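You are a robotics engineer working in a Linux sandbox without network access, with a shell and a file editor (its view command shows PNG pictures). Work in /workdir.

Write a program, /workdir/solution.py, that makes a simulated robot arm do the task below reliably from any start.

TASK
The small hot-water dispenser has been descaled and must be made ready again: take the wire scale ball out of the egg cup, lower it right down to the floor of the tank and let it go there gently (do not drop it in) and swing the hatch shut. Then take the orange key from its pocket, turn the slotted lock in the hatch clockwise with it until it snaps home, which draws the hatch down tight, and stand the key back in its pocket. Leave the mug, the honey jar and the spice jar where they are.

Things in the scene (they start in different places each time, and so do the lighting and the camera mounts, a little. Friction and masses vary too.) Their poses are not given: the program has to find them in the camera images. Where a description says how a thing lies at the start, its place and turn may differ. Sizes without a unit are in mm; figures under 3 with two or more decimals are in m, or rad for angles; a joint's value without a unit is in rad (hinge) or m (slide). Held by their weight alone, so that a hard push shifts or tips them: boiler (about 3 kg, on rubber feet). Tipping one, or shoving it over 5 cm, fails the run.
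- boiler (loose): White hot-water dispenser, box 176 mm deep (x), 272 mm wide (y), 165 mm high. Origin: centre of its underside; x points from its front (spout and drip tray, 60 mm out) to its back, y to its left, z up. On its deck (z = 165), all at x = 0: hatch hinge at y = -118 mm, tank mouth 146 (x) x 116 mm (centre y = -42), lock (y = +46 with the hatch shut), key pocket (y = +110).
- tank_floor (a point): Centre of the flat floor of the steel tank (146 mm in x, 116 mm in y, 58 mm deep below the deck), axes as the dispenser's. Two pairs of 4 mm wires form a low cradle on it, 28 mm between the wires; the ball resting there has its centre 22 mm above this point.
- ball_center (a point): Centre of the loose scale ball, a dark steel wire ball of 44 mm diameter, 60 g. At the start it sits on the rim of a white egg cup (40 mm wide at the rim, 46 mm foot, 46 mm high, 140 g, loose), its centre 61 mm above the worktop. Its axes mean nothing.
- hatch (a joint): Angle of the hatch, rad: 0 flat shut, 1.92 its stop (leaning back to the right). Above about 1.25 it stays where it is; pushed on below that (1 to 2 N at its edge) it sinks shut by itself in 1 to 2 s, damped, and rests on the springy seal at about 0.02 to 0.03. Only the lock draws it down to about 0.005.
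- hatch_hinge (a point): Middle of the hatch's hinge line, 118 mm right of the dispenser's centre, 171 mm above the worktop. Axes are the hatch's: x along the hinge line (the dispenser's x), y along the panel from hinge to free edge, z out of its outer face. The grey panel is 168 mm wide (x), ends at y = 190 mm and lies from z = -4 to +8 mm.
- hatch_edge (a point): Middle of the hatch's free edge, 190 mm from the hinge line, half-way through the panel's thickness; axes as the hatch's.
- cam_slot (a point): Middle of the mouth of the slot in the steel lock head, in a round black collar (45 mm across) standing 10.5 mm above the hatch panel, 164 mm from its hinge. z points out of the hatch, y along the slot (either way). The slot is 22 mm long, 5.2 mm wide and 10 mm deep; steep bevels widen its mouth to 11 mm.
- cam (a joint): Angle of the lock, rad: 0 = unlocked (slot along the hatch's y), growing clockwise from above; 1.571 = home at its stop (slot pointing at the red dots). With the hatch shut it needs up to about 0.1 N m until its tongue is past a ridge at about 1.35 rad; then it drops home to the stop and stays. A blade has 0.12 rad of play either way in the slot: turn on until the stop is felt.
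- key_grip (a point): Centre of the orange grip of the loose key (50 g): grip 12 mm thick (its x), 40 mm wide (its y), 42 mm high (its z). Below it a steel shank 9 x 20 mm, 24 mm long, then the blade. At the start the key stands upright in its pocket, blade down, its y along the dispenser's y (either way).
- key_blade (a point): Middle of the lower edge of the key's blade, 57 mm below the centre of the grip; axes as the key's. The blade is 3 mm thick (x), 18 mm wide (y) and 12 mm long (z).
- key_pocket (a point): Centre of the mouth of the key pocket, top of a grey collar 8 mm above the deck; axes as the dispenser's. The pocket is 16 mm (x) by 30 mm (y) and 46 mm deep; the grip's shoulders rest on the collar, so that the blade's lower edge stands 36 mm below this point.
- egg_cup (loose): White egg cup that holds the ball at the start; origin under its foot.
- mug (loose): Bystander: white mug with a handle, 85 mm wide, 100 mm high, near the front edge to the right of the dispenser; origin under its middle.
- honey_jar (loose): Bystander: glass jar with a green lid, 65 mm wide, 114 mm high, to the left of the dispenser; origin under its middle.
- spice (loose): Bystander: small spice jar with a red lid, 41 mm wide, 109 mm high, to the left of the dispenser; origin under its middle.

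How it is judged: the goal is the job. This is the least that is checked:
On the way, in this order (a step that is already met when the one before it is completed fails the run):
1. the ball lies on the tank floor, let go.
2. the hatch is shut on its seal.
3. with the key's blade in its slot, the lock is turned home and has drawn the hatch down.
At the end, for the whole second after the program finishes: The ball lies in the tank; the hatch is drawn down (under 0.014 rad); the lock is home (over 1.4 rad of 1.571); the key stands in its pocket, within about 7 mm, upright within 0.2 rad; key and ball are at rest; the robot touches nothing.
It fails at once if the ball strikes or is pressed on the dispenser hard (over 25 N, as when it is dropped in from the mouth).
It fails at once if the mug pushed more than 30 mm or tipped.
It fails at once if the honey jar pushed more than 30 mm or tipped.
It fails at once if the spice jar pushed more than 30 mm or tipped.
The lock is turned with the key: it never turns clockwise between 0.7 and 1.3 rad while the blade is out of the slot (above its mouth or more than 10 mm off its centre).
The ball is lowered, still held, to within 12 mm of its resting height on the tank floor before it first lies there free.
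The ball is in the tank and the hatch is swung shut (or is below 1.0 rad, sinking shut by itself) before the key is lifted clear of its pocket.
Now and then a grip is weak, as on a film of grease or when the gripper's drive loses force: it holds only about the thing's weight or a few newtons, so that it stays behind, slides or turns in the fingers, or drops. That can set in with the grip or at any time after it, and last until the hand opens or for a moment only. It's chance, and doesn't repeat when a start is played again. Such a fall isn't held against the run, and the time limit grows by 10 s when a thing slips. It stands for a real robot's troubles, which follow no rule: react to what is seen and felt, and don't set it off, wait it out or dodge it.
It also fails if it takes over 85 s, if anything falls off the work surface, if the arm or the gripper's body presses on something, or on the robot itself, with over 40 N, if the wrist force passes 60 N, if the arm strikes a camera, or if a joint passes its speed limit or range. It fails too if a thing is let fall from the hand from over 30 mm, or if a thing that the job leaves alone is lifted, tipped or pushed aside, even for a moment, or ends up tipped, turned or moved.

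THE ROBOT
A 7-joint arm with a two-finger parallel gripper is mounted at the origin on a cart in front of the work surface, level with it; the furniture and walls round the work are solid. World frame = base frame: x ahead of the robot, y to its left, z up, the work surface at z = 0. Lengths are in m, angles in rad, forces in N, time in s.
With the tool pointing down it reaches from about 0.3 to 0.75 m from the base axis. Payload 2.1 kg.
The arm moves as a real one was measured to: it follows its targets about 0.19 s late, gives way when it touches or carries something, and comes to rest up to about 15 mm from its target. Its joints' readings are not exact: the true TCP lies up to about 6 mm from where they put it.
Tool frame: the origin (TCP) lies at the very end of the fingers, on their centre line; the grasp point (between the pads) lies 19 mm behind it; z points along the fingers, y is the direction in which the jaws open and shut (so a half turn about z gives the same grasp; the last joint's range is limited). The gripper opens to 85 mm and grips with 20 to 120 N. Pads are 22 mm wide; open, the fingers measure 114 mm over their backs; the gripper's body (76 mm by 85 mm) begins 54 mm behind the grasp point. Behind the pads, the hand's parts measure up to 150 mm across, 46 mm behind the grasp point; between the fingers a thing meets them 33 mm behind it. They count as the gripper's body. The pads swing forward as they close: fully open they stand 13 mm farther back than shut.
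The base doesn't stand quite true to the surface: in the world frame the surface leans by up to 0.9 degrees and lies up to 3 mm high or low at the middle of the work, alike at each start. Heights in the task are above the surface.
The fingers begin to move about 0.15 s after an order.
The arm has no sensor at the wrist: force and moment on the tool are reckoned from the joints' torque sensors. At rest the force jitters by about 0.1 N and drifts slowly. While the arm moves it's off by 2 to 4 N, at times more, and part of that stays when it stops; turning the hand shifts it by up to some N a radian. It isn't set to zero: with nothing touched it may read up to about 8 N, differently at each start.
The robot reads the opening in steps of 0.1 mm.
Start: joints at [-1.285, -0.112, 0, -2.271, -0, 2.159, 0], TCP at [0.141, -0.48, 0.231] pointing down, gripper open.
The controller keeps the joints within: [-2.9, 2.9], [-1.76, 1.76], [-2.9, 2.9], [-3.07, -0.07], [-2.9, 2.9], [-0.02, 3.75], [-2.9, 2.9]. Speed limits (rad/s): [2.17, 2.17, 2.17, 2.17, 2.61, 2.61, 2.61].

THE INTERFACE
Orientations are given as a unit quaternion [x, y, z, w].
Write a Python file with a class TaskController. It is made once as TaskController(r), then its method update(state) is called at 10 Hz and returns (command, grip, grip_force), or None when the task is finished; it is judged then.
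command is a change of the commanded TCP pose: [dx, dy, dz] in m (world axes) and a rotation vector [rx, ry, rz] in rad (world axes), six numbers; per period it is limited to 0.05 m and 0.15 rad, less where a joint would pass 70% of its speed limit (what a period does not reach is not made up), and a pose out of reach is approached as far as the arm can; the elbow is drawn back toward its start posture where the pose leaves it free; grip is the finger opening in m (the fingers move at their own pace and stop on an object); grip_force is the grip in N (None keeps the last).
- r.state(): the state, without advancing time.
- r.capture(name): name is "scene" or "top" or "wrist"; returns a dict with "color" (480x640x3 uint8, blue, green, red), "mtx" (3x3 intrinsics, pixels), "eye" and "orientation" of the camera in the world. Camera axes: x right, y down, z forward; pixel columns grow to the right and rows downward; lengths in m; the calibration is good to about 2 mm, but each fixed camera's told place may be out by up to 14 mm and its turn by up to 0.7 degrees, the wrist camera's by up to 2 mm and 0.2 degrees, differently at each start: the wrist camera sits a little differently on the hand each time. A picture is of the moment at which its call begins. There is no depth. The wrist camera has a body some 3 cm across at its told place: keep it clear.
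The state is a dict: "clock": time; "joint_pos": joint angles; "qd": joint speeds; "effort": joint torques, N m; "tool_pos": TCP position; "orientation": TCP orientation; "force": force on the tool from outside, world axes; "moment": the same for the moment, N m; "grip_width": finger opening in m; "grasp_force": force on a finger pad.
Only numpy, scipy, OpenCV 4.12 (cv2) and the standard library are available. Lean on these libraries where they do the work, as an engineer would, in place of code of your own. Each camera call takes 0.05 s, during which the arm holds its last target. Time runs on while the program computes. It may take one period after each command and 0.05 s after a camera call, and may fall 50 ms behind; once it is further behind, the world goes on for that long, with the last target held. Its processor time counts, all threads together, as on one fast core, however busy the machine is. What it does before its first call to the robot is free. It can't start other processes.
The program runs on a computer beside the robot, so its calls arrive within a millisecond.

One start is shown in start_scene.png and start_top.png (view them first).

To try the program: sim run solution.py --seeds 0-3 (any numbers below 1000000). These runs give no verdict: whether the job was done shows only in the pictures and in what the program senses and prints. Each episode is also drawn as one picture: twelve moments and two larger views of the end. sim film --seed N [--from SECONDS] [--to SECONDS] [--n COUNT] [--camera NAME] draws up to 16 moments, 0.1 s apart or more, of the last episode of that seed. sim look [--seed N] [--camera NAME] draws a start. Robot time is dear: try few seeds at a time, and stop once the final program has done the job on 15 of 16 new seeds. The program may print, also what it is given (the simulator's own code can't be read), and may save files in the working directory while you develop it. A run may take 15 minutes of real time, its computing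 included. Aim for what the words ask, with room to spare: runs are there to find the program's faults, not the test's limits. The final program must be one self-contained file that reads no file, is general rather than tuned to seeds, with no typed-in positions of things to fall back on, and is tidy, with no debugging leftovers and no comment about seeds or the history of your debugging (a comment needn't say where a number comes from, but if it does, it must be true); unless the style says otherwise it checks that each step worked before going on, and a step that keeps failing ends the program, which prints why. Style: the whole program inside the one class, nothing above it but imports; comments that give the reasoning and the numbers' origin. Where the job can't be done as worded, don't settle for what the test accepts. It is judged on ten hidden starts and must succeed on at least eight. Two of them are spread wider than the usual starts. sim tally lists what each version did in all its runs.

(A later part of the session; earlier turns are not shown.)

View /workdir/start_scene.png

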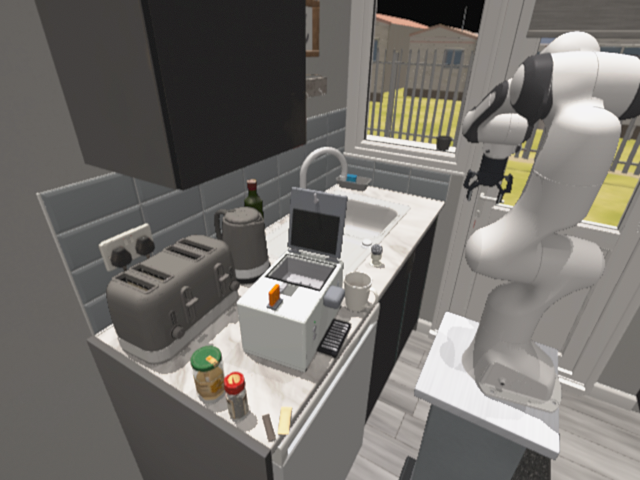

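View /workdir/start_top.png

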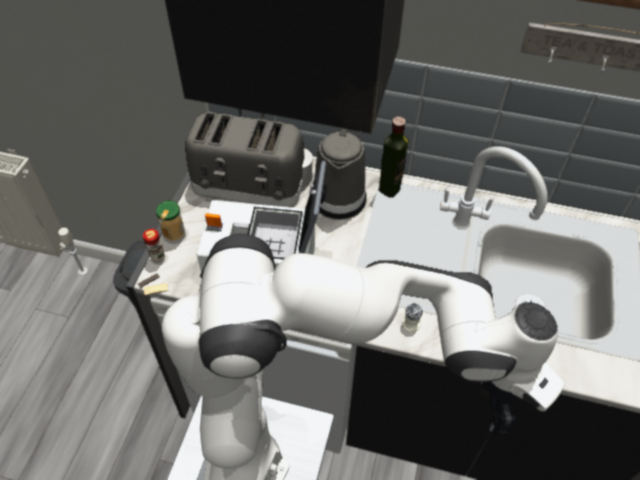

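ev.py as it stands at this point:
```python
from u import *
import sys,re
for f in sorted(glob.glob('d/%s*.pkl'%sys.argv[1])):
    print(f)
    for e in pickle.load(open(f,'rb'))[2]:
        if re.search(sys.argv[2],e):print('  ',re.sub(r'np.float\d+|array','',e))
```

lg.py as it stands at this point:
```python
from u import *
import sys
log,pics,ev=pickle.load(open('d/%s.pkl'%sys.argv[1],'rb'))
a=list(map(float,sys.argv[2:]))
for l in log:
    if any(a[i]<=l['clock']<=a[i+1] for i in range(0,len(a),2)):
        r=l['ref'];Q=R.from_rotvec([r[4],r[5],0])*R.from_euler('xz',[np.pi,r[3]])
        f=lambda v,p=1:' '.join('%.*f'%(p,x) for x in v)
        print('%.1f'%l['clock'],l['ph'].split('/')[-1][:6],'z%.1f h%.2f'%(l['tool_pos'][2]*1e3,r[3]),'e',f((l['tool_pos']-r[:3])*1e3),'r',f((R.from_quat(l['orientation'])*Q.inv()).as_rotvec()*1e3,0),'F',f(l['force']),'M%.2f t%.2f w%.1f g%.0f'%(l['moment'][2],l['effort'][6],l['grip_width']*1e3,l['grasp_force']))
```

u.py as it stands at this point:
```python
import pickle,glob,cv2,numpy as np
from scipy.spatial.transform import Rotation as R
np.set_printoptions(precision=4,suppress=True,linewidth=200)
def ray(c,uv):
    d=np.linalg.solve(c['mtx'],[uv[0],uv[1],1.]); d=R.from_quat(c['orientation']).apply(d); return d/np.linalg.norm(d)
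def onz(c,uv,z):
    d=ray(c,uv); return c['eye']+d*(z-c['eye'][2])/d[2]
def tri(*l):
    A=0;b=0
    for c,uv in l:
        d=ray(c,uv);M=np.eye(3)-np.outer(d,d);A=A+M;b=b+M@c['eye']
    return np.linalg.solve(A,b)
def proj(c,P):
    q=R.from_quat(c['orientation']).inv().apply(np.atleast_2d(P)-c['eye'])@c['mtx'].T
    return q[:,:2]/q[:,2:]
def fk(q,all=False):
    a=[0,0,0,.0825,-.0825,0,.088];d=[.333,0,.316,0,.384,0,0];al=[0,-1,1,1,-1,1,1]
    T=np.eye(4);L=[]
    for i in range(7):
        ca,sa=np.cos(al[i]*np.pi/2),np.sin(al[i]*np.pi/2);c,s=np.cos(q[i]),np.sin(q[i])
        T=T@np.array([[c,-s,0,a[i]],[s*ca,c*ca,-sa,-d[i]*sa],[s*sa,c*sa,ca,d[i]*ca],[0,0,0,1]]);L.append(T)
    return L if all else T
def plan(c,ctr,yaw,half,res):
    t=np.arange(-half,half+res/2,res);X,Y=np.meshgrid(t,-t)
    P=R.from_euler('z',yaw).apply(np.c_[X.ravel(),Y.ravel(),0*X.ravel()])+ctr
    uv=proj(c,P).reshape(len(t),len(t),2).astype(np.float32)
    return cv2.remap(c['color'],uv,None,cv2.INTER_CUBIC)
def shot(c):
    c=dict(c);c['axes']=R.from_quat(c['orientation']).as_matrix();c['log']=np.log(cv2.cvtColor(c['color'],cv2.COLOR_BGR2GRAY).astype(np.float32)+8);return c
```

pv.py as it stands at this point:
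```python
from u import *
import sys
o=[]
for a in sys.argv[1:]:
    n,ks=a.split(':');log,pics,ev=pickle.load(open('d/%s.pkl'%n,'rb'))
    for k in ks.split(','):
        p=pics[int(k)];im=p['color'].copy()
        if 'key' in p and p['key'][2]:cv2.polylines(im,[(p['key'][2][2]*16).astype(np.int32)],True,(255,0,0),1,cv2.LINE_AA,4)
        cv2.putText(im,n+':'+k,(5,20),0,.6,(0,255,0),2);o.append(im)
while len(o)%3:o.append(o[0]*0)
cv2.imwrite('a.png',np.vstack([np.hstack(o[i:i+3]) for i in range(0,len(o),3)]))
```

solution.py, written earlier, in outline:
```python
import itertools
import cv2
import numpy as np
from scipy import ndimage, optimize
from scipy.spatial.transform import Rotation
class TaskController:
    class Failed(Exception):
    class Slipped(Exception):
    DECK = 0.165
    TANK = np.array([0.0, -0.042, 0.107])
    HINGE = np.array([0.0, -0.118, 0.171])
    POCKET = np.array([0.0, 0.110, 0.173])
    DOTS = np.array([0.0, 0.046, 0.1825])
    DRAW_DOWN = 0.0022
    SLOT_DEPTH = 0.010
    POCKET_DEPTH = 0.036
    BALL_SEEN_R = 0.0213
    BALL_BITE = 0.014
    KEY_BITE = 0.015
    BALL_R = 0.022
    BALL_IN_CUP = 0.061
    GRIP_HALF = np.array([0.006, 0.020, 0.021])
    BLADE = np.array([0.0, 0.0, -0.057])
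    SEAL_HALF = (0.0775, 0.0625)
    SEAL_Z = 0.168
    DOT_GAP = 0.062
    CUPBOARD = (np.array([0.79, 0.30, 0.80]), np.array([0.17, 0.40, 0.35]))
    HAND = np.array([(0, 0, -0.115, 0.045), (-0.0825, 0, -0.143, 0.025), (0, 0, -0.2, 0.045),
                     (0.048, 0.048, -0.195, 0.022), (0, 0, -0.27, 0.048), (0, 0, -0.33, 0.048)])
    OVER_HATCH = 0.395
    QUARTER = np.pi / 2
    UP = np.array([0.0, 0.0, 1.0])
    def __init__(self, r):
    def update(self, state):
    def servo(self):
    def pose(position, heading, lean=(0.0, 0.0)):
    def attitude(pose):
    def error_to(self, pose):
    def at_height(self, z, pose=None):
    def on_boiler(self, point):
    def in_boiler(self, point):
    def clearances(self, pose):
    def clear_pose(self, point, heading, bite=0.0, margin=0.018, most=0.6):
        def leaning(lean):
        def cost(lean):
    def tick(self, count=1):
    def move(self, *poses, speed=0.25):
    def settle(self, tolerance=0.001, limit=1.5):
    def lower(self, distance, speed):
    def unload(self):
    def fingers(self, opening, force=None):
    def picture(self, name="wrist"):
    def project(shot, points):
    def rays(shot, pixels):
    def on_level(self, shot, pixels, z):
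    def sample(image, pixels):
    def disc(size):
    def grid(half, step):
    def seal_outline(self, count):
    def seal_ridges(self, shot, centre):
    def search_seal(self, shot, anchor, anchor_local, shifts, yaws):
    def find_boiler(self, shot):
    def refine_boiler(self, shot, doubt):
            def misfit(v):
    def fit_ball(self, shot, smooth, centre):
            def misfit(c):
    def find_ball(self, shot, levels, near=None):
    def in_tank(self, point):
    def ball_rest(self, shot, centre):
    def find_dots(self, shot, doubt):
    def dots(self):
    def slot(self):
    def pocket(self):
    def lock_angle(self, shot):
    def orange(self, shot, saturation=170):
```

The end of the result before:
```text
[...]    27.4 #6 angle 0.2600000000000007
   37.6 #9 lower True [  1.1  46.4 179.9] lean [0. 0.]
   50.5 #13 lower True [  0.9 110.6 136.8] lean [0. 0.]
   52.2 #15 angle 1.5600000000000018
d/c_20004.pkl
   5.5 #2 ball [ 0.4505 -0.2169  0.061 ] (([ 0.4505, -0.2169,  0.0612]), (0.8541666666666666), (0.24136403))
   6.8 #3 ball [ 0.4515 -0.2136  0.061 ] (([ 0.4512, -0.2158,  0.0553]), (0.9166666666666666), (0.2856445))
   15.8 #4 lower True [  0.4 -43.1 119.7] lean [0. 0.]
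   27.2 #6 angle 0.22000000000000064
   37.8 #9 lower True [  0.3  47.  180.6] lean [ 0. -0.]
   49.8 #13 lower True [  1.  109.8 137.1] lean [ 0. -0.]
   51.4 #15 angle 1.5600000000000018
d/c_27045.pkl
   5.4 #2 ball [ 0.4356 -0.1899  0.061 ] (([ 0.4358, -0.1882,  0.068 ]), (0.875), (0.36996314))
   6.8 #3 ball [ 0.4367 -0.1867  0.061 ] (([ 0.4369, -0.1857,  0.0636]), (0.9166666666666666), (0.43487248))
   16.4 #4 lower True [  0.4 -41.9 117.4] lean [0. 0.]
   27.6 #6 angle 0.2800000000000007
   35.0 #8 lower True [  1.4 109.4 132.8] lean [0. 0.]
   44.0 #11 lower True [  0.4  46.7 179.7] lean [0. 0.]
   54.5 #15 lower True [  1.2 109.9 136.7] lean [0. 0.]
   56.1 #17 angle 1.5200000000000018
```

```bash
cd /workdir; python3 ev.py c_02139 'key'|head -7; python3 ev.py c_27045 key|head -7; python3 ev.py c_ 'boiler|#1 refine'; python3 lg.py c_02139 30.2 31.5; python3 lg.py c_27045 30.2 35.2|awk 'NR%3==0'; python3 - <<'E'
from u import *
log=pickle.load(open('d/c_20004.pkl','rb'))[0]
F=np.array([l['force'] for l in log]);d=np.linalg.norm(F[3:]-F[:-3],axis=1)
for i in np.argsort(-d)[:6]:print(log[i+3]['clock'],log[i+3]['ph'],F[i],F[i+3])
E
python3 pv.py c_08318:2,3,6 c_02139:8 c_27045:8,17
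```

View /workdir/a.png

View /workdir/pics/film_24_9.png

```text
d/c_02139.pkl
   27.6 #6 key [  0.1 110.  193.6] [ 0.02  -0.007 -0.001] hand [ 0.3 -2.3 39.7] 0.97
   30.6 #7 key [ -0.5 111.1 193.8] [ 0.    -0.001  0.   ] hand [  1.4  -0.3 -15. ] 0.93
   32.5 #8 key [  1.3 112.2 251.3] [ 0.    -0.002 -0.002] hand [  1.9  -0.2 -11.3] 0.94
   36.9 #9 key [ -0.3 110.8 193.9] [ 0.    -0.001 -0.001] hand [  1.   -0.3 -14.5] 0.87
   38.8 #10 key [  0.2 112.5 254.6] [ 0.003 -0.003 -0.   ] hand [  1.8  -0.3 -13.6] 0.92
   40.3 #11 key [ -1.   46.3 257.9] [-0.001  0.003 -0.274] hand [  1.6  -0.3 -14.5] 0.92
d/c_27045.pkl
   27.6 #6 key [ -0.1 110.  193.7] [ 0.015 -0.004  0.002] hand [-0.6 -3.2 39.7] 1.00
   30.6 #7 key [  0.7 110.9 193.8] [ 0.    -0.002  0.   ] hand [  0.8   0.5 -14.7] 0.85
   32.5 #8 key [  2.  109.8 240.1] [-0.004 -0.003  0.   ] hand [-0.4  0.6  0.9] 0.91
   36.9 #9 key [  0.7 107.3 193.8] [ 0.    -0.    -0.001] hand [ -3.1   0.4 -13.9] 0.92
   38.8 #10 key [  0.7 108.5 254.3] [ 0.003 -0.001 -0.001] hand [ -2.2   0.5 -12.6] 0.91
   40.1 #11 key [ -1.4  46.3 257. ] [-0.002  0.005 -0.279] hand [ -2.4   0.5 -13.6] 0.88
d/c_02139.pkl
   0.0 #0 boiler True [ 0.5125  0.1584 -0.    ] -0.04
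   2.9 #1 refine True [ 0.5044  0.147  -0.0005] -0.054
d/c_04662.pkl
   0.0 #0 boiler True [ 0.5053  0.2012 -0.    ] 0.12
   3.0 #1 refine True [ 0.4983  0.1985 -0.0018] 0.109
d/c_07429.pkl
   0.0 #0 boiler True [ 0.4848  0.1932 -0.    ] -0.12
   2.9 #1 refine True [ 0.5059  0.1705 -0.0009] -0.142
d/c_08318.pkl
   0.0 #0 boiler True [ 0.5337  0.1319 -0.    ] 0.1
   2.9 #1 refine True [ 0.5513  0.1138 -0.0023] 0.107
d/c_14876.pkl
   0.0 #0 boiler True [ 0.4885  0.2022 -0.    ] 0.12
   2.9 #1 refine True [ 0.4948  0.188  -0.0026] 0.123
d/c_18210.pkl
   0.0 #0 boiler True [ 0.4771  0.1706 -0.    ] -0.18
   2.9 #1 refine True [ 0.4915  0.1574 -0.0023] -0.194
d/c_20004.pkl
   0.0 #0 boiler True [ 0.5413  0.1785 -0.    ] -0.1
   3.0 #1 refine True [ 0.5567  0.1707 -0.0018] -0.101
d/c_27045.pkl
   0.0 #0 boiler True [0.4875 0.2053 0.    ] -0.14
   2.9 #1 refine True [ 0.4949  0.1965 -0.0005] -0.134
30.2 finger z182.3 h1.52 e -0.9 -0.6 -0.3 r -0 -0 0 F -4.8 -2.9 0.2 M-0.96 t-0.60 w39.2 g0
30.3 finger z182.3 h1.52 e -0.9 -0.6 -0.3 r -0 -0 0 F -4.9 -3.2 0.2 M-0.99 t-0.64 w24.3 g0
30.4 finger z182.4 h1.52 e -0.8 -0.5 -0.2 r -0 -1 0 F -5.6 -3.2 0.6 M-0.91 t-0.58 w11.1 g69
30.5 grip_k z182.5 h1.52 e -0.4 -0.3 -0.0 r 0 -1 0 F -4.7 -2.0 -0.1 M-0.84 t-0.48 w11.1 g69
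30.6 move z182.4 h1.52 e -0.3 -0.2 -1.5 r 0 -1 0 F -5.0 -2.0 0.2 M-0.84 t-0.50 w11.1 g69
30.8 move z182.3 h1.52 e -0.3 -0.2 -5.8 r -0 -1 0 F -4.9 -2.2 0.5 M-0.81 t-0.47 w12.0 g3
30.9 move z182.5 h1.52 e -0.2 -0.1 -12.0 r 0 -1 0 F -4.8 -1.9 0.1 M-0.78 t-0.44 w12.0 g2
31.0 move z183.5 h1.52 e 0.8 0.4 -19.2 r 1 -3 0 F -5.3 -1.9 0.2 M-0.85 t-0.50 w12.0 g2
31.1 move z186.0 h1.52 e 3.0 1.6 -25.8 r 4 -8 0 F -6.2 -1.4 0.6 M-0.87 t-0.54 w10.9 g73
31.2 move z188.6 h1.52 e 3.2 2.7 -32.6 r 3 -8 1 F -7.1 -1.5 -1.3 M-0.82 t-0.48 w10.9 g73
31.3 move z193.9 h1.52 e 3.4 3.6 -35.9 r 3 -6 2 F -6.4 -2.3 -1.5 M-0.91 t-0.57 w10.9 g73
31.4 move z202.9 h1.52 e 3.6 3.7 -34.2 r 2 -5 2 F -6.0 -0.5 -1.2 M-0.62 t-0.30 w10.9 g73
31.5 move z214.1 h1.52 e 4.3 3.6 -28.1 r 3 -7 1 F -5.5 -1.1 -0.9 M-0.79 t-0.51 w10.9 g73
30.4 finger z182.5 h1.44 e -0.1 -0.3 0.1 r -0 -1 0 F 2.1 2.8 -0.1 M-0.77 t-1.12 w11.1 g69
30.8 move z182.3 h1.44 e 0.3 0.1 -5.6 r -0 -2 0 F 2.7 3.3 0.1 M-0.79 t-1.14 w11.9 g4
31.1 move z185.4 h1.44 e 2.8 1.7 -26.2 r 3 -7 1 F 0.4 3.3 -1.9 M-0.76 t-1.09 w12.3 g3
31.4 move z203.8 h1.44 e 3.4 4.4 -33.2 r 2 -6 4 F 1.7 3.0 -1.7 M-0.68 t-0.98 w10.4 g74
31.6 move z233.5 h1.44 e 5.2 2.0 -11.7 r 5 -13 -0 F 2.3 2.3 -1.9 M-0.59 t-0.93 w10.4 g74
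31.9 settle z240.9 h1.44 e 2.9 0.1 -4.3 r 1 -8 -0 F 3.4 1.9 -0.4 M-0.61 t-0.96 w10.4 g74
32.2 settle z241.5 h1.44 e 1.7 -0.5 -3.7 r -2 -3 0 F 3.4 2.4 -0.1 M-0.67 t-1.01 w10.4 g74
32.5 lower z244.3 h1.44 e 1.5 -0.1 2.1 r -2 -3 1 F 3.7 2.4 -1.8 M-0.71 t-1.02 w10.4 g74
32.9 lower z244.8 h1.44 e 1.2 -0.2 11.6 r -2 -3 1 F 3.9 2.6 -1.6 M-0.73 t-1.04 w10.4 g74
33.2 lower z239.8 h1.44 e -2.0 -2.1 15.6 r -7 6 1 F 3.5 1.0 -0.9 M-0.47 t-0.77 w10.4 g74
33.5 lower z231.7 h1.44 e -3.1 -2.8 16.5 r -11 12 1 F 2.4 2.1 -0.4 M-0.57 t-0.86 w10.4 g74
33.8 lower z222.8 h1.44 e -0.5 -1.1 16.6 r -5 3 1 F 4.2 2.6 -1.1 M-0.77 t-1.05 w10.4 g74
34.1 lower z213.3 h1.44 e -0.4 -1.0 16.1 r -4 2 1 F 3.7 2.3 -0.4 M-0.68 t-0.96 w10.4 g74
34.4 lower z204.5 h1.44 e -0.1 -0.7 16.3 r -3 0 2 F 2.3 2.2 -0.6 M-0.55 t-0.83 w10.4 g74
34.7 lower z195.5 h1.44 e 0.1 -0.6 13.1 r -3 -0 2 F 3.7 2.2 -0.9 M-0.70 t-0.94 w10.4 g74
35.0 finger z194.1 h1.44 e 0.7 -0.1 8.9 r -1 -3 2 F 3.3 1.5 2.6 M-0.63 t-0.87 w10.4 g74
42.55 lock_hatch/draw_key/move [0.5934 5.8385 8.6073] [ 1.1409  4.6487 -0.2562]
42.65 lock_hatch/draw_key/settle [0.7331 5.2609 8.3193] [0.9607 4.4503 0.6218]
50.2 lock_hatch/fingers [1.341  2.0524 7.9106] [1.8035 3.5252 1.7962]
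50.1 lock_hatch/fingers [1.3525 2.1641 7.798 ] [1.7377 2.8259 1.8962]
42.75 lock_hatch/draw_key/settle [0.7486 4.873  6.3989] [-0.2439  4.2992  0.7109]
50.0 lock_hatch/fingers [1.3261 2.0003 7.6679] [2.8051 3.1303 2.6306]
```

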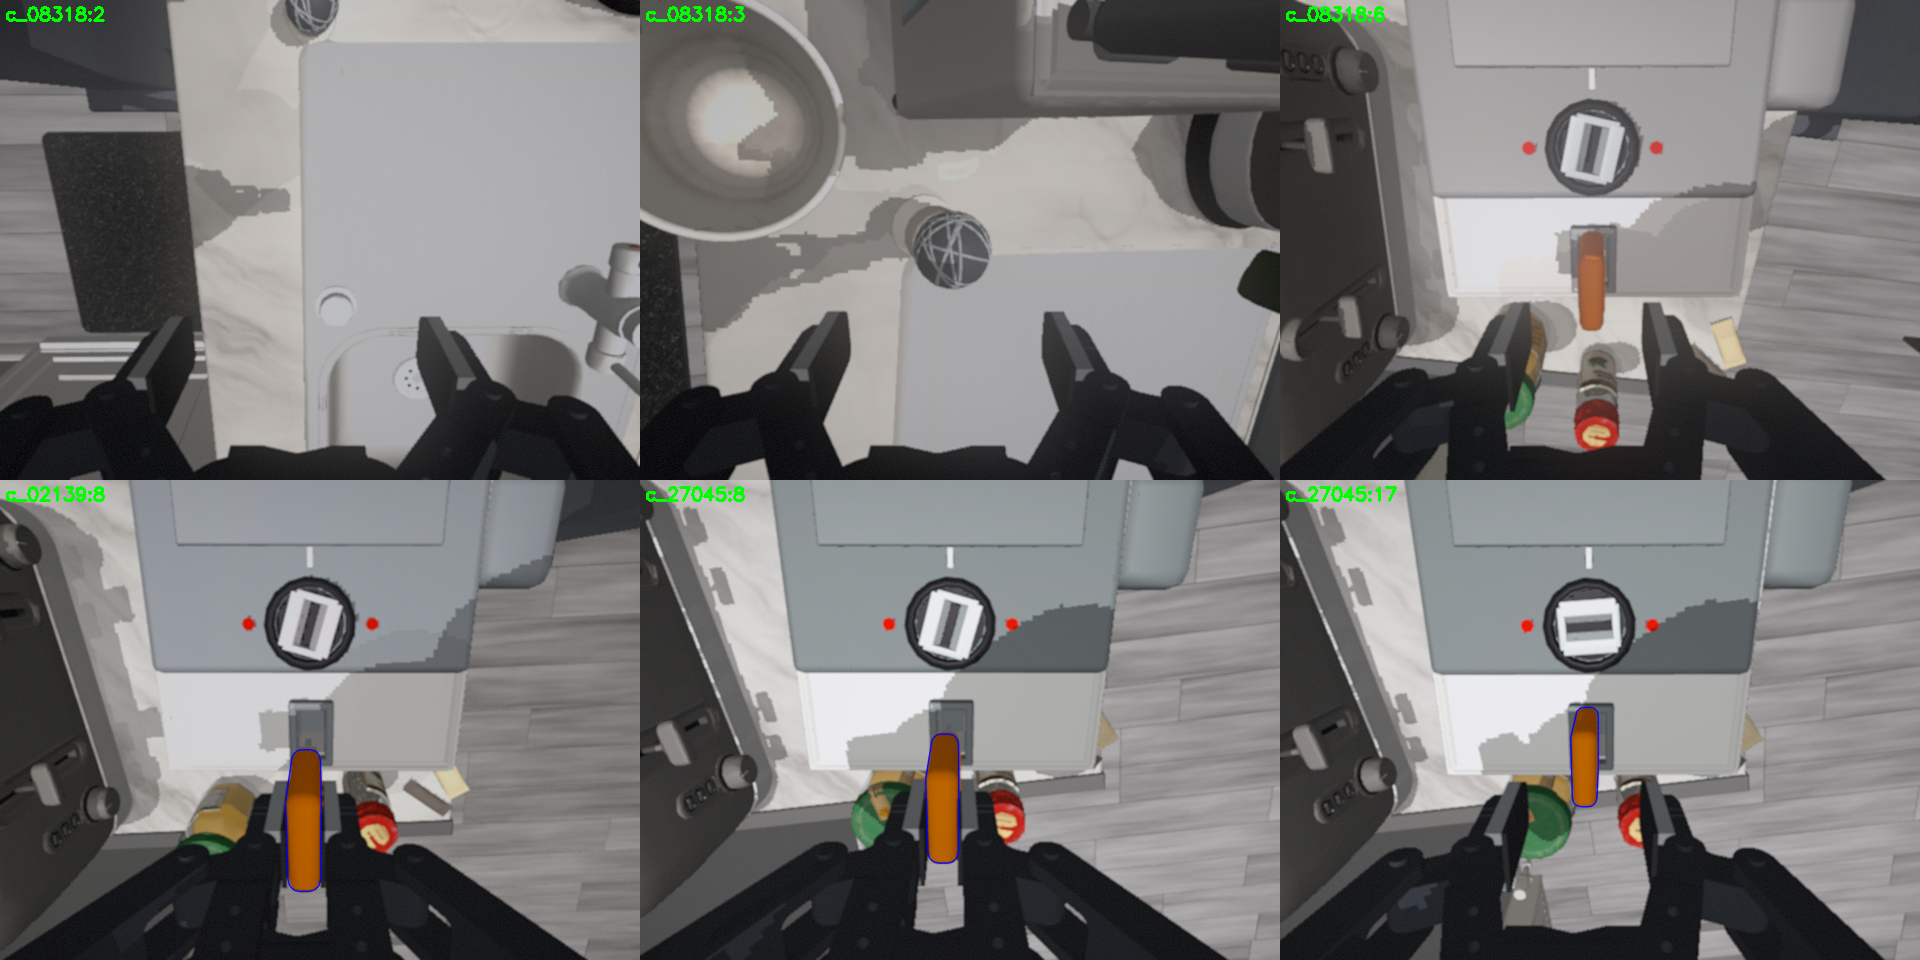

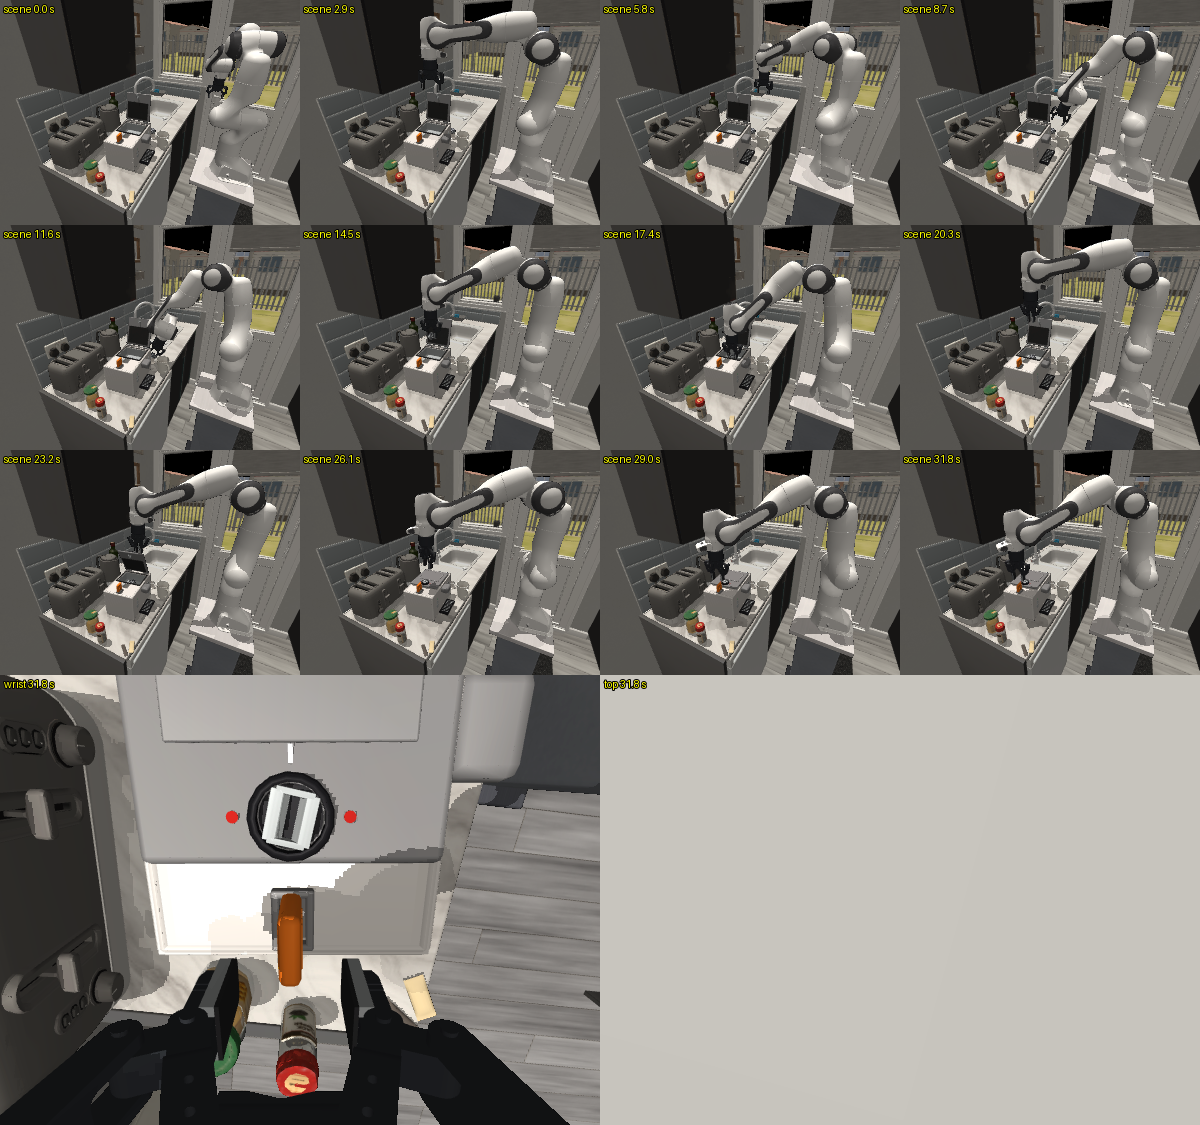

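```bash
cd /workdir; python3 - <<'E'
from u import *
from solution import TaskController as T
for f in sorted(glob.glob('d/[bc]_*')):
    log,pics,ev=pickle.load(open(f,'rb'));t=T(None)
    out=[]
    for p in pics[:1]+[p for p in pics if 'lock' in p][:1]:
        t.origin=p['origin'];t.yaw=p['yaw']
        if p['origin'] is None:t.find_boiler(shot(p))
        u,v=proj(p,t.key_home())[0].round().astype(int);h=cv2.cvtColor(p['color'],cv2.COLOR_BGR2HSV);out.append(h[v,u])
    out.append(h[v-25,u])
    u,v=proj(p,t.on_boiler(t.DOTS+[.031,0,0]))[0].round().astype(int)
    l=[l for l in log if 'pick_ball/fing' in l['ph']][0]
    weak=[round(l['clock'],1) for a,l in zip(log,log[1:]) if l['op']==0 and 'fingers' not in l['ph'] and l['grasp_force']<25]
    print(f,*out,p['color'][v,u],'lean',l['ref'][4:].round(2),'weak',weak)
E
python3 lg.py c_20004 25 36 42 47|awk 'NR%4==0'; python3 lg.py c_08318 6.5 15|awk 'NR%4==0'; sim film --seed 9 --from 8.4 --to 12.4 --n 8 --camera wrist
```

```text
d/b_01568.pkl [ 15 240 170] [ 18 255 222] [ 14 255 110] [  6  15 105] lean [0. 0.] weak []
d/b_03273.pkl [ 13 234 124] [ 14 255 164] [ 13 255  99] [  0  23 198] lean [0. 0.] weak []
d/b_12512.pkl [ 14 241 176] [ 15 255 159] [ 15 255 149] [ 18  39 224] lean [0. 0.] weak []
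d/b_40747.pkl [ 10 164 143] [ 14 218 171] [ 11 181 141] [ 22  35 222] lean [0. 0.] weak []
d/c_02139.pkl [ 10 172 159] [ 16 255 180] [ 15 255 121] [  0  21 202] lean [ 0.28 -0.15] weak [30.8, 30.9, 31.0]
d/c_04662.pkl [ 12 175 149] [ 15 255 167] [ 13 255 138] [  0  19 161] lean [0. 0.] weak []
d/c_07429.pkl [ 11 153 130] [ 15 255 139] [ 15 255 121] [  0  18 225] lean [0. 0.] weak []
d/c_08318.pkl [ 14 237 141] [ 12 161 173] [  8 108 134] [ 67  70 209] lean [ 0.1  -0.36] weak []
d/c_14876.pkl [ 10 161 192] [ 15 255 167] [ 14 255 143] [  0  26 195] lean [0. 0.] weak [9.2, 9.3, 9.4]
d/c_18210.pkl [ 14 238 148] [ 17 255 230] [ 14 255 126] [ 10  25 189] lean [0. 0.] weak []
d/c_20004.pkl [ 14 240 166] [ 14 198 174] [ 14 198 165] [ 64  68 232] lean [0. 0.] weak []
d/c_27045.pkl [ 14 237 139] [ 16 255 189] [ 15 255 121] [  0  31 232] lean [0. 0.] weak [30.8, 30.9, 30.9, 31.1, 31.1]
25.3 move z287.8 h1.47 e -20.2 -10.7 38.4 r 3 -17 -1 F 2.9 3.4 3.4 M0.43 t0.14 w45.0 g0
25.7 settle z241.6 h1.47 e -8.6 -0.6 5.0 r -1 2 9 F 3.2 4.0 1.7 M0.44 t0.34 w45.0 g0
26.1 settle z236.2 h1.47 e 4.8 -0.3 -0.4 r 1 -3 -1 F 2.7 4.6 1.1 M0.29 t0.20 w45.0 g0
26.5 settle z236.4 h1.47 e 3.6 2.6 -0.2 r -1 -4 5 F 3.3 4.4 1.9 M0.43 t0.41 w45.0 g0
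26.9 settle z236.4 h1.47 e 4.6 0.6 -0.2 r -3 -5 1 F 2.1 4.4 2.0 M0.24 t0.23 w45.0 g0
27.4 move z236.2 h1.47 e 2.3 -0.4 8.0 r -5 -4 2 F 3.2 4.8 2.2 M0.39 t0.40 w45.0 g0
27.8 move z222.3 h1.47 e -2.8 -3.7 33.4 r -9 1 3 F 3.6 4.7 4.2 M0.48 t0.53 w45.0 g0
28.2 settle z185.5 h1.47 e -2.9 -3.1 3.6 r -9 3 4 F 1.8 3.4 3.0 M0.20 t0.29 w45.0 g0
28.6 settle z183.2 h1.47 e -1.4 -1.1 1.3 r -2 0 1 F 1.4 2.8 2.6 M0.17 t0.22 w45.0 g0
29.0 settle z183.3 h1.47 e -1.3 -0.9 1.4 r -1 -0 -1 F 2.0 2.4 2.5 M0.25 t0.27 w45.0 g0
29.4 settle z182.6 h1.47 e -1.1 -0.5 0.8 r -0 -0 -1 F 2.2 2.4 1.7 M0.30 t0.27 w45.0 g0
29.8 finger z181.6 h1.47 e -0.9 -0.5 -0.3 r -0 -0 -2 F 2.9 2.7 0.9 M0.38 t0.30 w39.2 g0
30.2 move z181.8 h1.47 e -0.5 -0.2 -1.5 r 0 -1 -2 F 3.0 2.5 0.8 M0.40 t0.26 w11.1 g69
30.6 move z185.3 h1.47 e 2.4 1.2 -25.9 r 3 -8 -2 F 2.3 2.1 -0.2 M0.34 t0.14 w11.1 g69
31.1 move z213.7 h1.47 e 5.1 3.5 -27.9 r 5 -9 -3 F 2.8 3.4 1.6 M0.36 t0.11 w11.1 g69
31.4 settle z240.4 h1.47 e 3.2 1.2 -4.0 r 4 -10 -5 F 3.6 2.3 0.7 M0.50 t0.16 w11.1 g69
31.9 settle z240.9 h1.47 e 1.0 0.5 -3.6 r -0 -2 -1 F 4.3 2.8 1.1 M0.60 t0.24 w11.1 g69
32.3 move z243.1 h1.38 e 3.4 27.9 -1.4 r -1 1 93 F 4.3 3.8 0.7 M0.68 t0.71 w11.1 g69
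32.7 move z242.7 h1.25 e 5.9 22.5 -1.7 r -10 16 95 F 2.9 5.2 0.7 M0.36 t0.69 w11.1 g69
33.1 settle z246.0 h1.25 e -3.5 -1.7 1.5 r -6 17 17 F 3.6 4.7 0.4 M0.41 t0.75 w11.1 g69
33.5 move z245.0 h1.25 e -1.0 0.1 4.5 r -1 4 3 F 2.7 3.2 0.2 M0.28 t0.63 w11.1 g69
34.0 settle z243.4 h1.25 e 0.2 0.6 2.9 r 2 -2 1 F 3.0 4.0 2.6 M0.22 t0.58 w11.1 g69
34.4 settle z241.4 h1.25 e -0.8 0.1 0.9 r 1 -0 0 F 2.7 5.1 2.2 M0.13 t0.49 w11.1 g69
34.8 settle z241.4 h1.25 e -0.7 0.0 0.8 r 2 -0 -0 F 2.2 5.1 2.1 M0.08 t0.43 w11.1 g69
35.1 settle z241.4 h1.25 e -0.7 0.1 0.8 r 2 0 -0 F 2.4 5.2 1.8 M0.10 t0.45 w11.1 g69
35.5 lower z240.4 h1.25 e -0.9 0.1 5.8 r 3 -0 -1 F 2.3 5.6 2.4 M0.06 t0.42 w11.1 g69
36.0 lower z235.4 h1.25 e -1.2 0.1 6.8 r 3 0 -1 F 3.1 3.8 2.2 M0.25 t0.60 w11.1 g69
42.3 move z223.8 h-0.10 e 0.0 0.0 -4.6 r -0 -0 -30 F 0.7 5.3 8.3 M-0.77 t-1.09 w11.1 g70
42.8 settle z234.2 h-0.10 e 0.7 -0.3 -7.1 r -3 11 -5 F -0.2 4.3 0.7 M-0.61 t-0.95 w11.1 g69
43.1 settle z237.9 h-0.10 e 2.6 0.6 -3.4 r -1 7 -3 F 0.5 3.1 0.2 M-0.45 t-0.78 w11.1 g69
43.5 settle z241.3 h-0.10 e 2.8 1.5 0.0 r 1 2 -2 F 1.3 3.7 -1.0 M-0.56 t-0.90 w11.1 g69
44.0 settle z241.8 h-0.10 e 2.2 1.3 0.4 r 2 2 -1 F 1.5 3.4 -0.2 M-0.51 t-0.86 w11.1 g69
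44.4 move z241.7 h0.10 e -1.1 -6.5 0.3 r 2 4 -169 F 0.7 1.5 -0.2 M-0.25 t-0.73 w11.1 g69
44.8 move z241.8 h0.59 e -7.2 -15.2 0.4 r 4 6 -374 F 1.2 3.6 1.4 M-0.51 t-1.01 w11.1 g69
45.2 move z244.6 h1.13 e -9.0 -16.7 3.3 r 8 -4 -395 F 1.7 1.9 0.8 M-0.06 t-0.47 w11.1 g69
45.6 move z241.6 h1.45 e -5.2 -9.1 0.2 r 6 -3 -222 F 3.7 1.7 -0.1 M0.44 t0.13 w11.1 g69
46.0 settle z242.2 h1.47 e -1.9 -1.7 0.8 r 5 -2 -19 F 3.4 2.6 0.9 M0.45 t0.14 w11.1 g69
46.5 move z241.2 h1.47 e -0.3 -0.9 13.0 r 4 1 2 F 4.5 3.2 1.5 M0.62 t0.31 w11.1 g69
46.9 settle z226.2 h1.47 e -2.9 -1.2 4.8 r -8 21 4 F 4.8 3.0 1.2 M0.67 t0.49 w11.1 g69
6.8 move z394.4 h-1.46 e 15.1 -45.1 31.9 r -25 43 -6 F -1.5 -1.1 -0.6 M0.06 t0.36 w75.0 g0
7.2 move z335.2 h-1.46 e 7.5 -5.7 108.1 r -49 125 1 F -1.9 0.4 -0.6 M0.18 t-0.25 w75.0 g0
7.7 move z190.2 h-1.46 e -1.6 -1.9 66.9 r -26 83 3 F -1.3 -1.6 -1.9 M0.01 t-0.46 w75.0 g0
8.1 settle z119.9 h-1.46 e -7.4 -0.5 1.6 r -4 15 5 F -1.7 -2.7 -2.6 M0.01 t-0.30 w75.0 g0
8.4 move z120.8 h-1.46 e -2.3 -0.5 5.5 r 0 -1 2 F -3.1 -1.8 -2.5 M0.18 t-0.14 w75.0 g0
8.9 move z111.4 h-1.46 e -12.8 -5.6 30.9 r -1 3 -3 F -1.0 -1.3 -0.5 M0.03 t-0.39 w75.0 g0
9.3 move z75.4 h-1.46 e -10.5 -0.8 27.0 r 1 -3 3 F -1.7 -0.9 -0.8 M0.09 t-0.28 w75.0 g0
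9.7 settle z48.0 h-1.46 e -1.6 0.4 0.0 r -1 6 3 F -2.3 -2.1 0.1 M0.10 t-0.34 w75.0 g0
10.1 settle z49.4 h-1.46 e 2.3 -0.4 1.5 r 1 -3 1 F -2.5 -1.7 -1.5 M0.11 t-0.20 w75.0 g0
10.5 settle z48.6 h-1.46 e 2.2 -0.1 0.6 r 2 -3 -1 F -2.3 -1.3 -1.4 M0.11 t-0.15 w75.0 g0
10.9 settle z48.2 h-1.46 e 2.3 -0.1 0.3 r 2 -4 -2 F -2.2 -1.2 -0.9 M0.12 t-0.07 w75.0 g0
11.3 finger z47.6 h-1.46 e 1.1 -0.0 -0.4 r 2 -3 -2 F -2.4 -1.4 -0.2 M0.12 t0.09 w54.9 g0
11.7 move z49.0 h-1.46 e 2.0 -0.9 -13.9 r -5 -4 7 F -3.2 -1.0 2.2 M0.18 t0.47 w42.0 g40
12.1 move z60.2 h-1.46 e 2.8 -5.6 -22.6 r -18 -3 -4 F -2.0 -2.2 -2.6 M0.07 t0.32 w42.0 g41
12.5 move z92.3 h-1.46 e 3.5 -0.5 -92.5 r 25 -89 12 F -1.8 -2.4 -3.0 M0.06 t0.44 w42.0 g41
12.9 move z217.6 h-1.46 e -4.0 6.4 -115.9 r 54 -110 13 F -2.2 -3.5 -2.3 M-0.01 t0.24 w42.0 g41
13.3 move z363.3 h-1.46 e -23.0 -35.7 -31.7 r 21 -55 5 F -2.2 -2.8 -1.6 M0.02 t0.37 w42.0 g41
13.7 move z390.1 h-1.46 e -29.6 -71.5 -3.0 r 13 -9 3 F -0.1 -1.8 -3.0 M-0.06 t0.28 w42.0 g41
14.1 move z375.9 h-1.46 e -13.1 -3.2 70.4 r 9 11 5 F -1.9 -0.5 -0.2 M-0.01 t0.28 w42.0 g41
14.5 move z269.1 h-1.46 e -0.5 0.7 56.6 r 11 13 -1 F -1.1 -1.3 -2.0 M0.05 t0.41 w42.0 g41
14.9 settle z205.5 h-1.46 e -6.2 1.7 -3.2 r 7 20 1 F -2.3 -0.2 -1.9 M0.16 t0.50 w42.0 g41
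picture: /workdir/pics/part_0_9.png
```

View /workdir/pics/part_0_9.png

```bash
cd /workdir; python3 lg.py c_14876 8.8 10.2; python3 pv.py c_02139:1,2,3 c_04662:1,2,3; python3 - <<'E'
from u import *
log,pics,ev=pickle.load(open('d/c_08318.pkl','rb'))
P=np.array([onz(pics[3],uv,.1) for uv in[(204,130),(80,238),(150,30),(5,210)]])[:,:2]
c=np.linalg.lstsq(np.c_[2*P,np.ones(4)],(P**2).sum(1),rcond=None)[0];print(c[:2],np.sqrt(c[2]+c[0]**2+c[1]**2))
E
```

View /workdir/a.png

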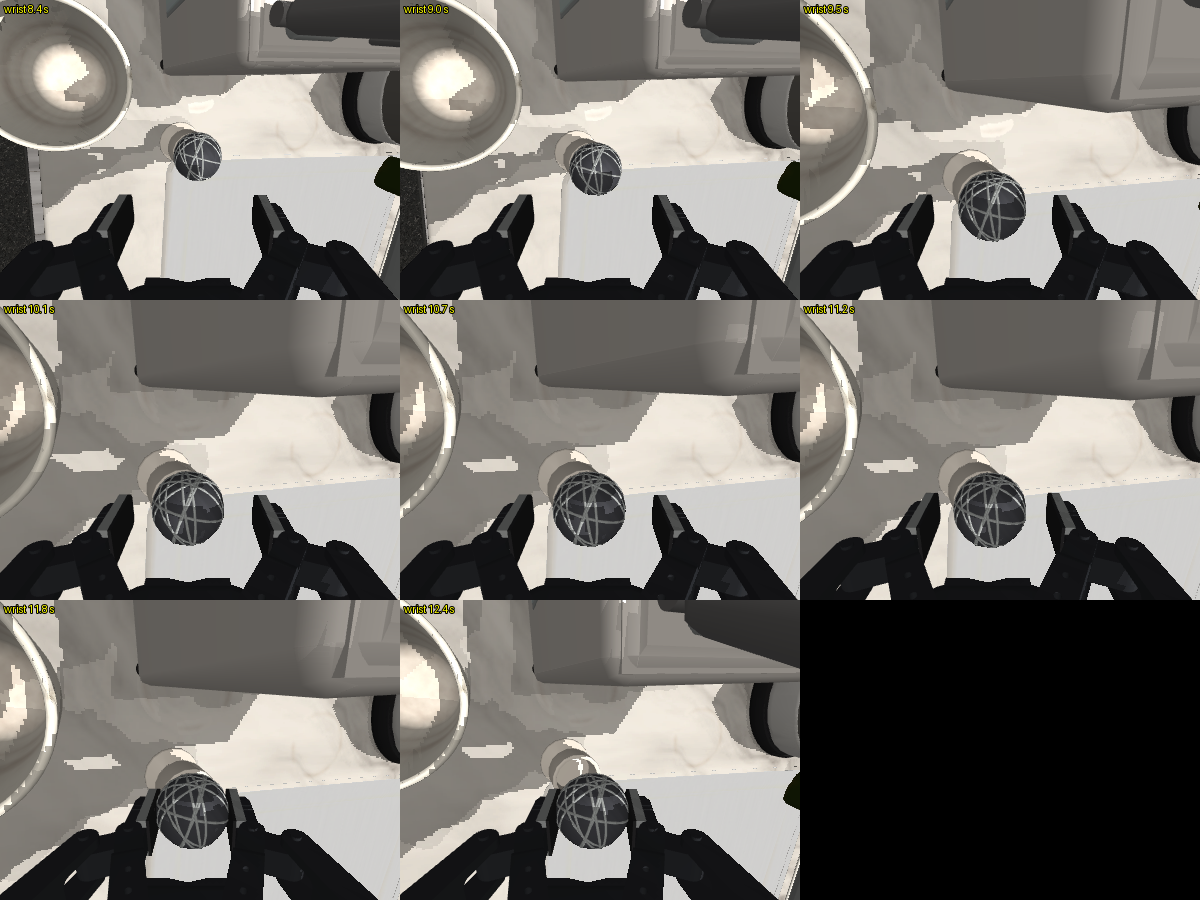

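```text
8.8 finger z47.7 h-1.45 e 1.1 -0.5 0.7 r 2 -1 1 F 0.1 4.6 4.2 M-0.70 t-0.94 w54.9 g0
8.9 finger z47.8 h-1.45 e 1.3 -0.5 0.8 r 2 -2 1 F -0.0 4.3 5.3 M-0.68 t-0.88 w41.9 g41
9.0 move z47.7 h-1.45 e 1.3 -0.5 -1.3 r 2 -2 0 F 0.1 4.6 5.3 M-0.68 t-0.87 w41.9 g41
9.1 move z47.7 h-1.45 e 1.3 -0.5 -6.8 r 3 -3 0 F 0.1 4.2 5.5 M-0.65 t-0.83 w41.9 g41
9.2 move z47.7 h-1.45 e 1.3 -0.5 -14.3 r 3 -3 -0 F 0.4 4.0 3.7 M-0.63 t-0.77 w43.6 g2
9.3 move z47.7 h-1.45 e 1.3 -0.5 -21.8 r 3 -3 -0 F 0.1 3.9 3.4 M-0.61 t-0.71 w43.7 g1
9.4 move z49.5 h-1.45 e 2.0 -1.1 -25.5 r 1 -6 -0 F 0.5 4.0 1.9 M-0.70 t-0.78 w43.7 g1
9.5 move z54.2 h-1.45 e 4.0 -2.6 -22.8 r -4 -13 -1 F 1.2 3.7 -0.2 M-0.71 t-0.72 w41.8 g42
9.6 move z60.9 h-1.45 e 5.6 -3.3 -21.0 r -7 -19 -0 F 0.6 4.5 -0.6 M-0.74 t-0.73 w41.8 g42
9.7 move z67.6 h-1.45 e 5.7 -2.6 -28.4 r -5 -19 0 F 0.4 4.5 1.5 M-0.71 t-0.66 w41.8 g42
9.8 move z73.3 h-1.45 e 4.7 -1.6 -45.4 r -2 -17 1 F 0.5 4.0 1.2 M-0.69 t-0.54 w41.8 g42
9.9 move z79.9 h-1.45 e 2.8 -0.3 -68.5 r 2 -11 4 F -0.5 4.4 0.4 M-0.59 t-0.34 w41.8 g42
10.0 move z91.7 h-1.45 e 0.9 0.9 -91.9 r 6 -6 8 F -0.8 4.1 -0.2 M-0.52 t-0.17 w41.8 g42
10.1 move z112.1 h-1.45 e 0.6 1.1 -109.8 r 10 -2 10 F -0.6 4.0 -1.0 M-0.55 t-0.20 w41.8 g42
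10.2 move z142.1 h-1.45 e 1.9 0.5 -119.0 r 12 -2 10 F 0.9 5.0 -0.2 M-0.84 t-0.51 w41.8 g42
[ 0.3933 -0.0397] 0.039935652051985064
```

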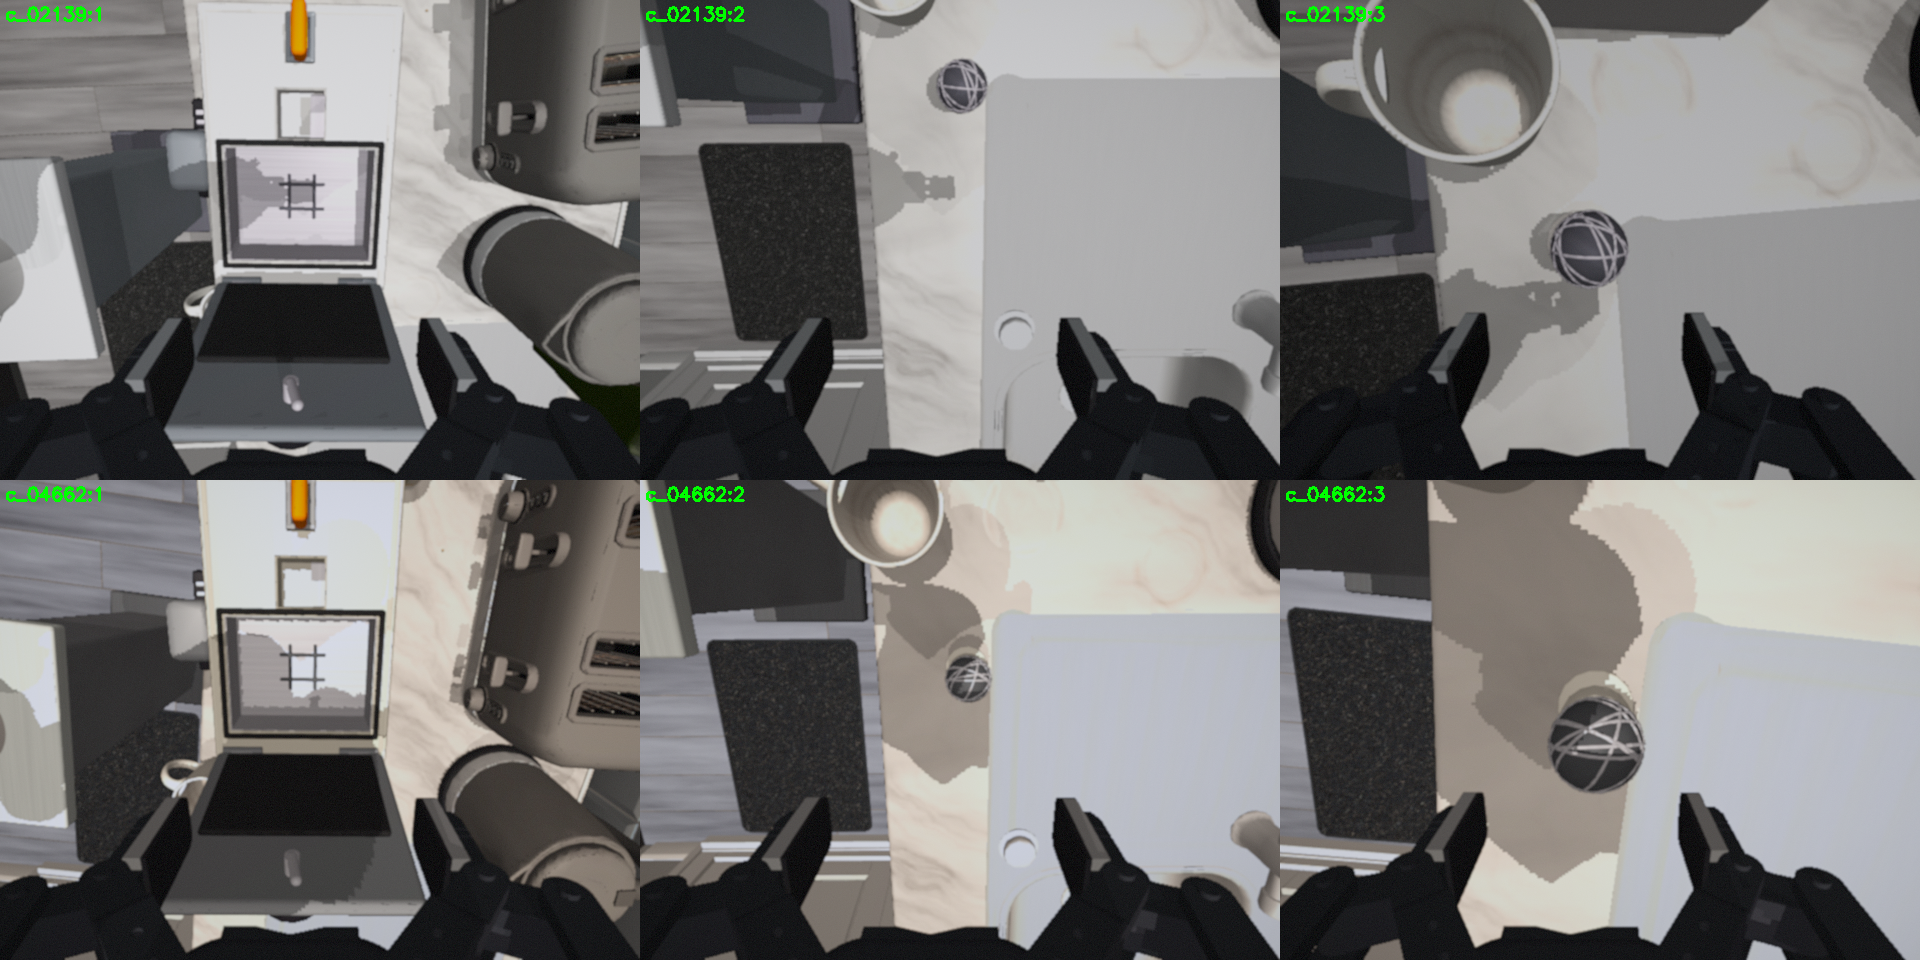

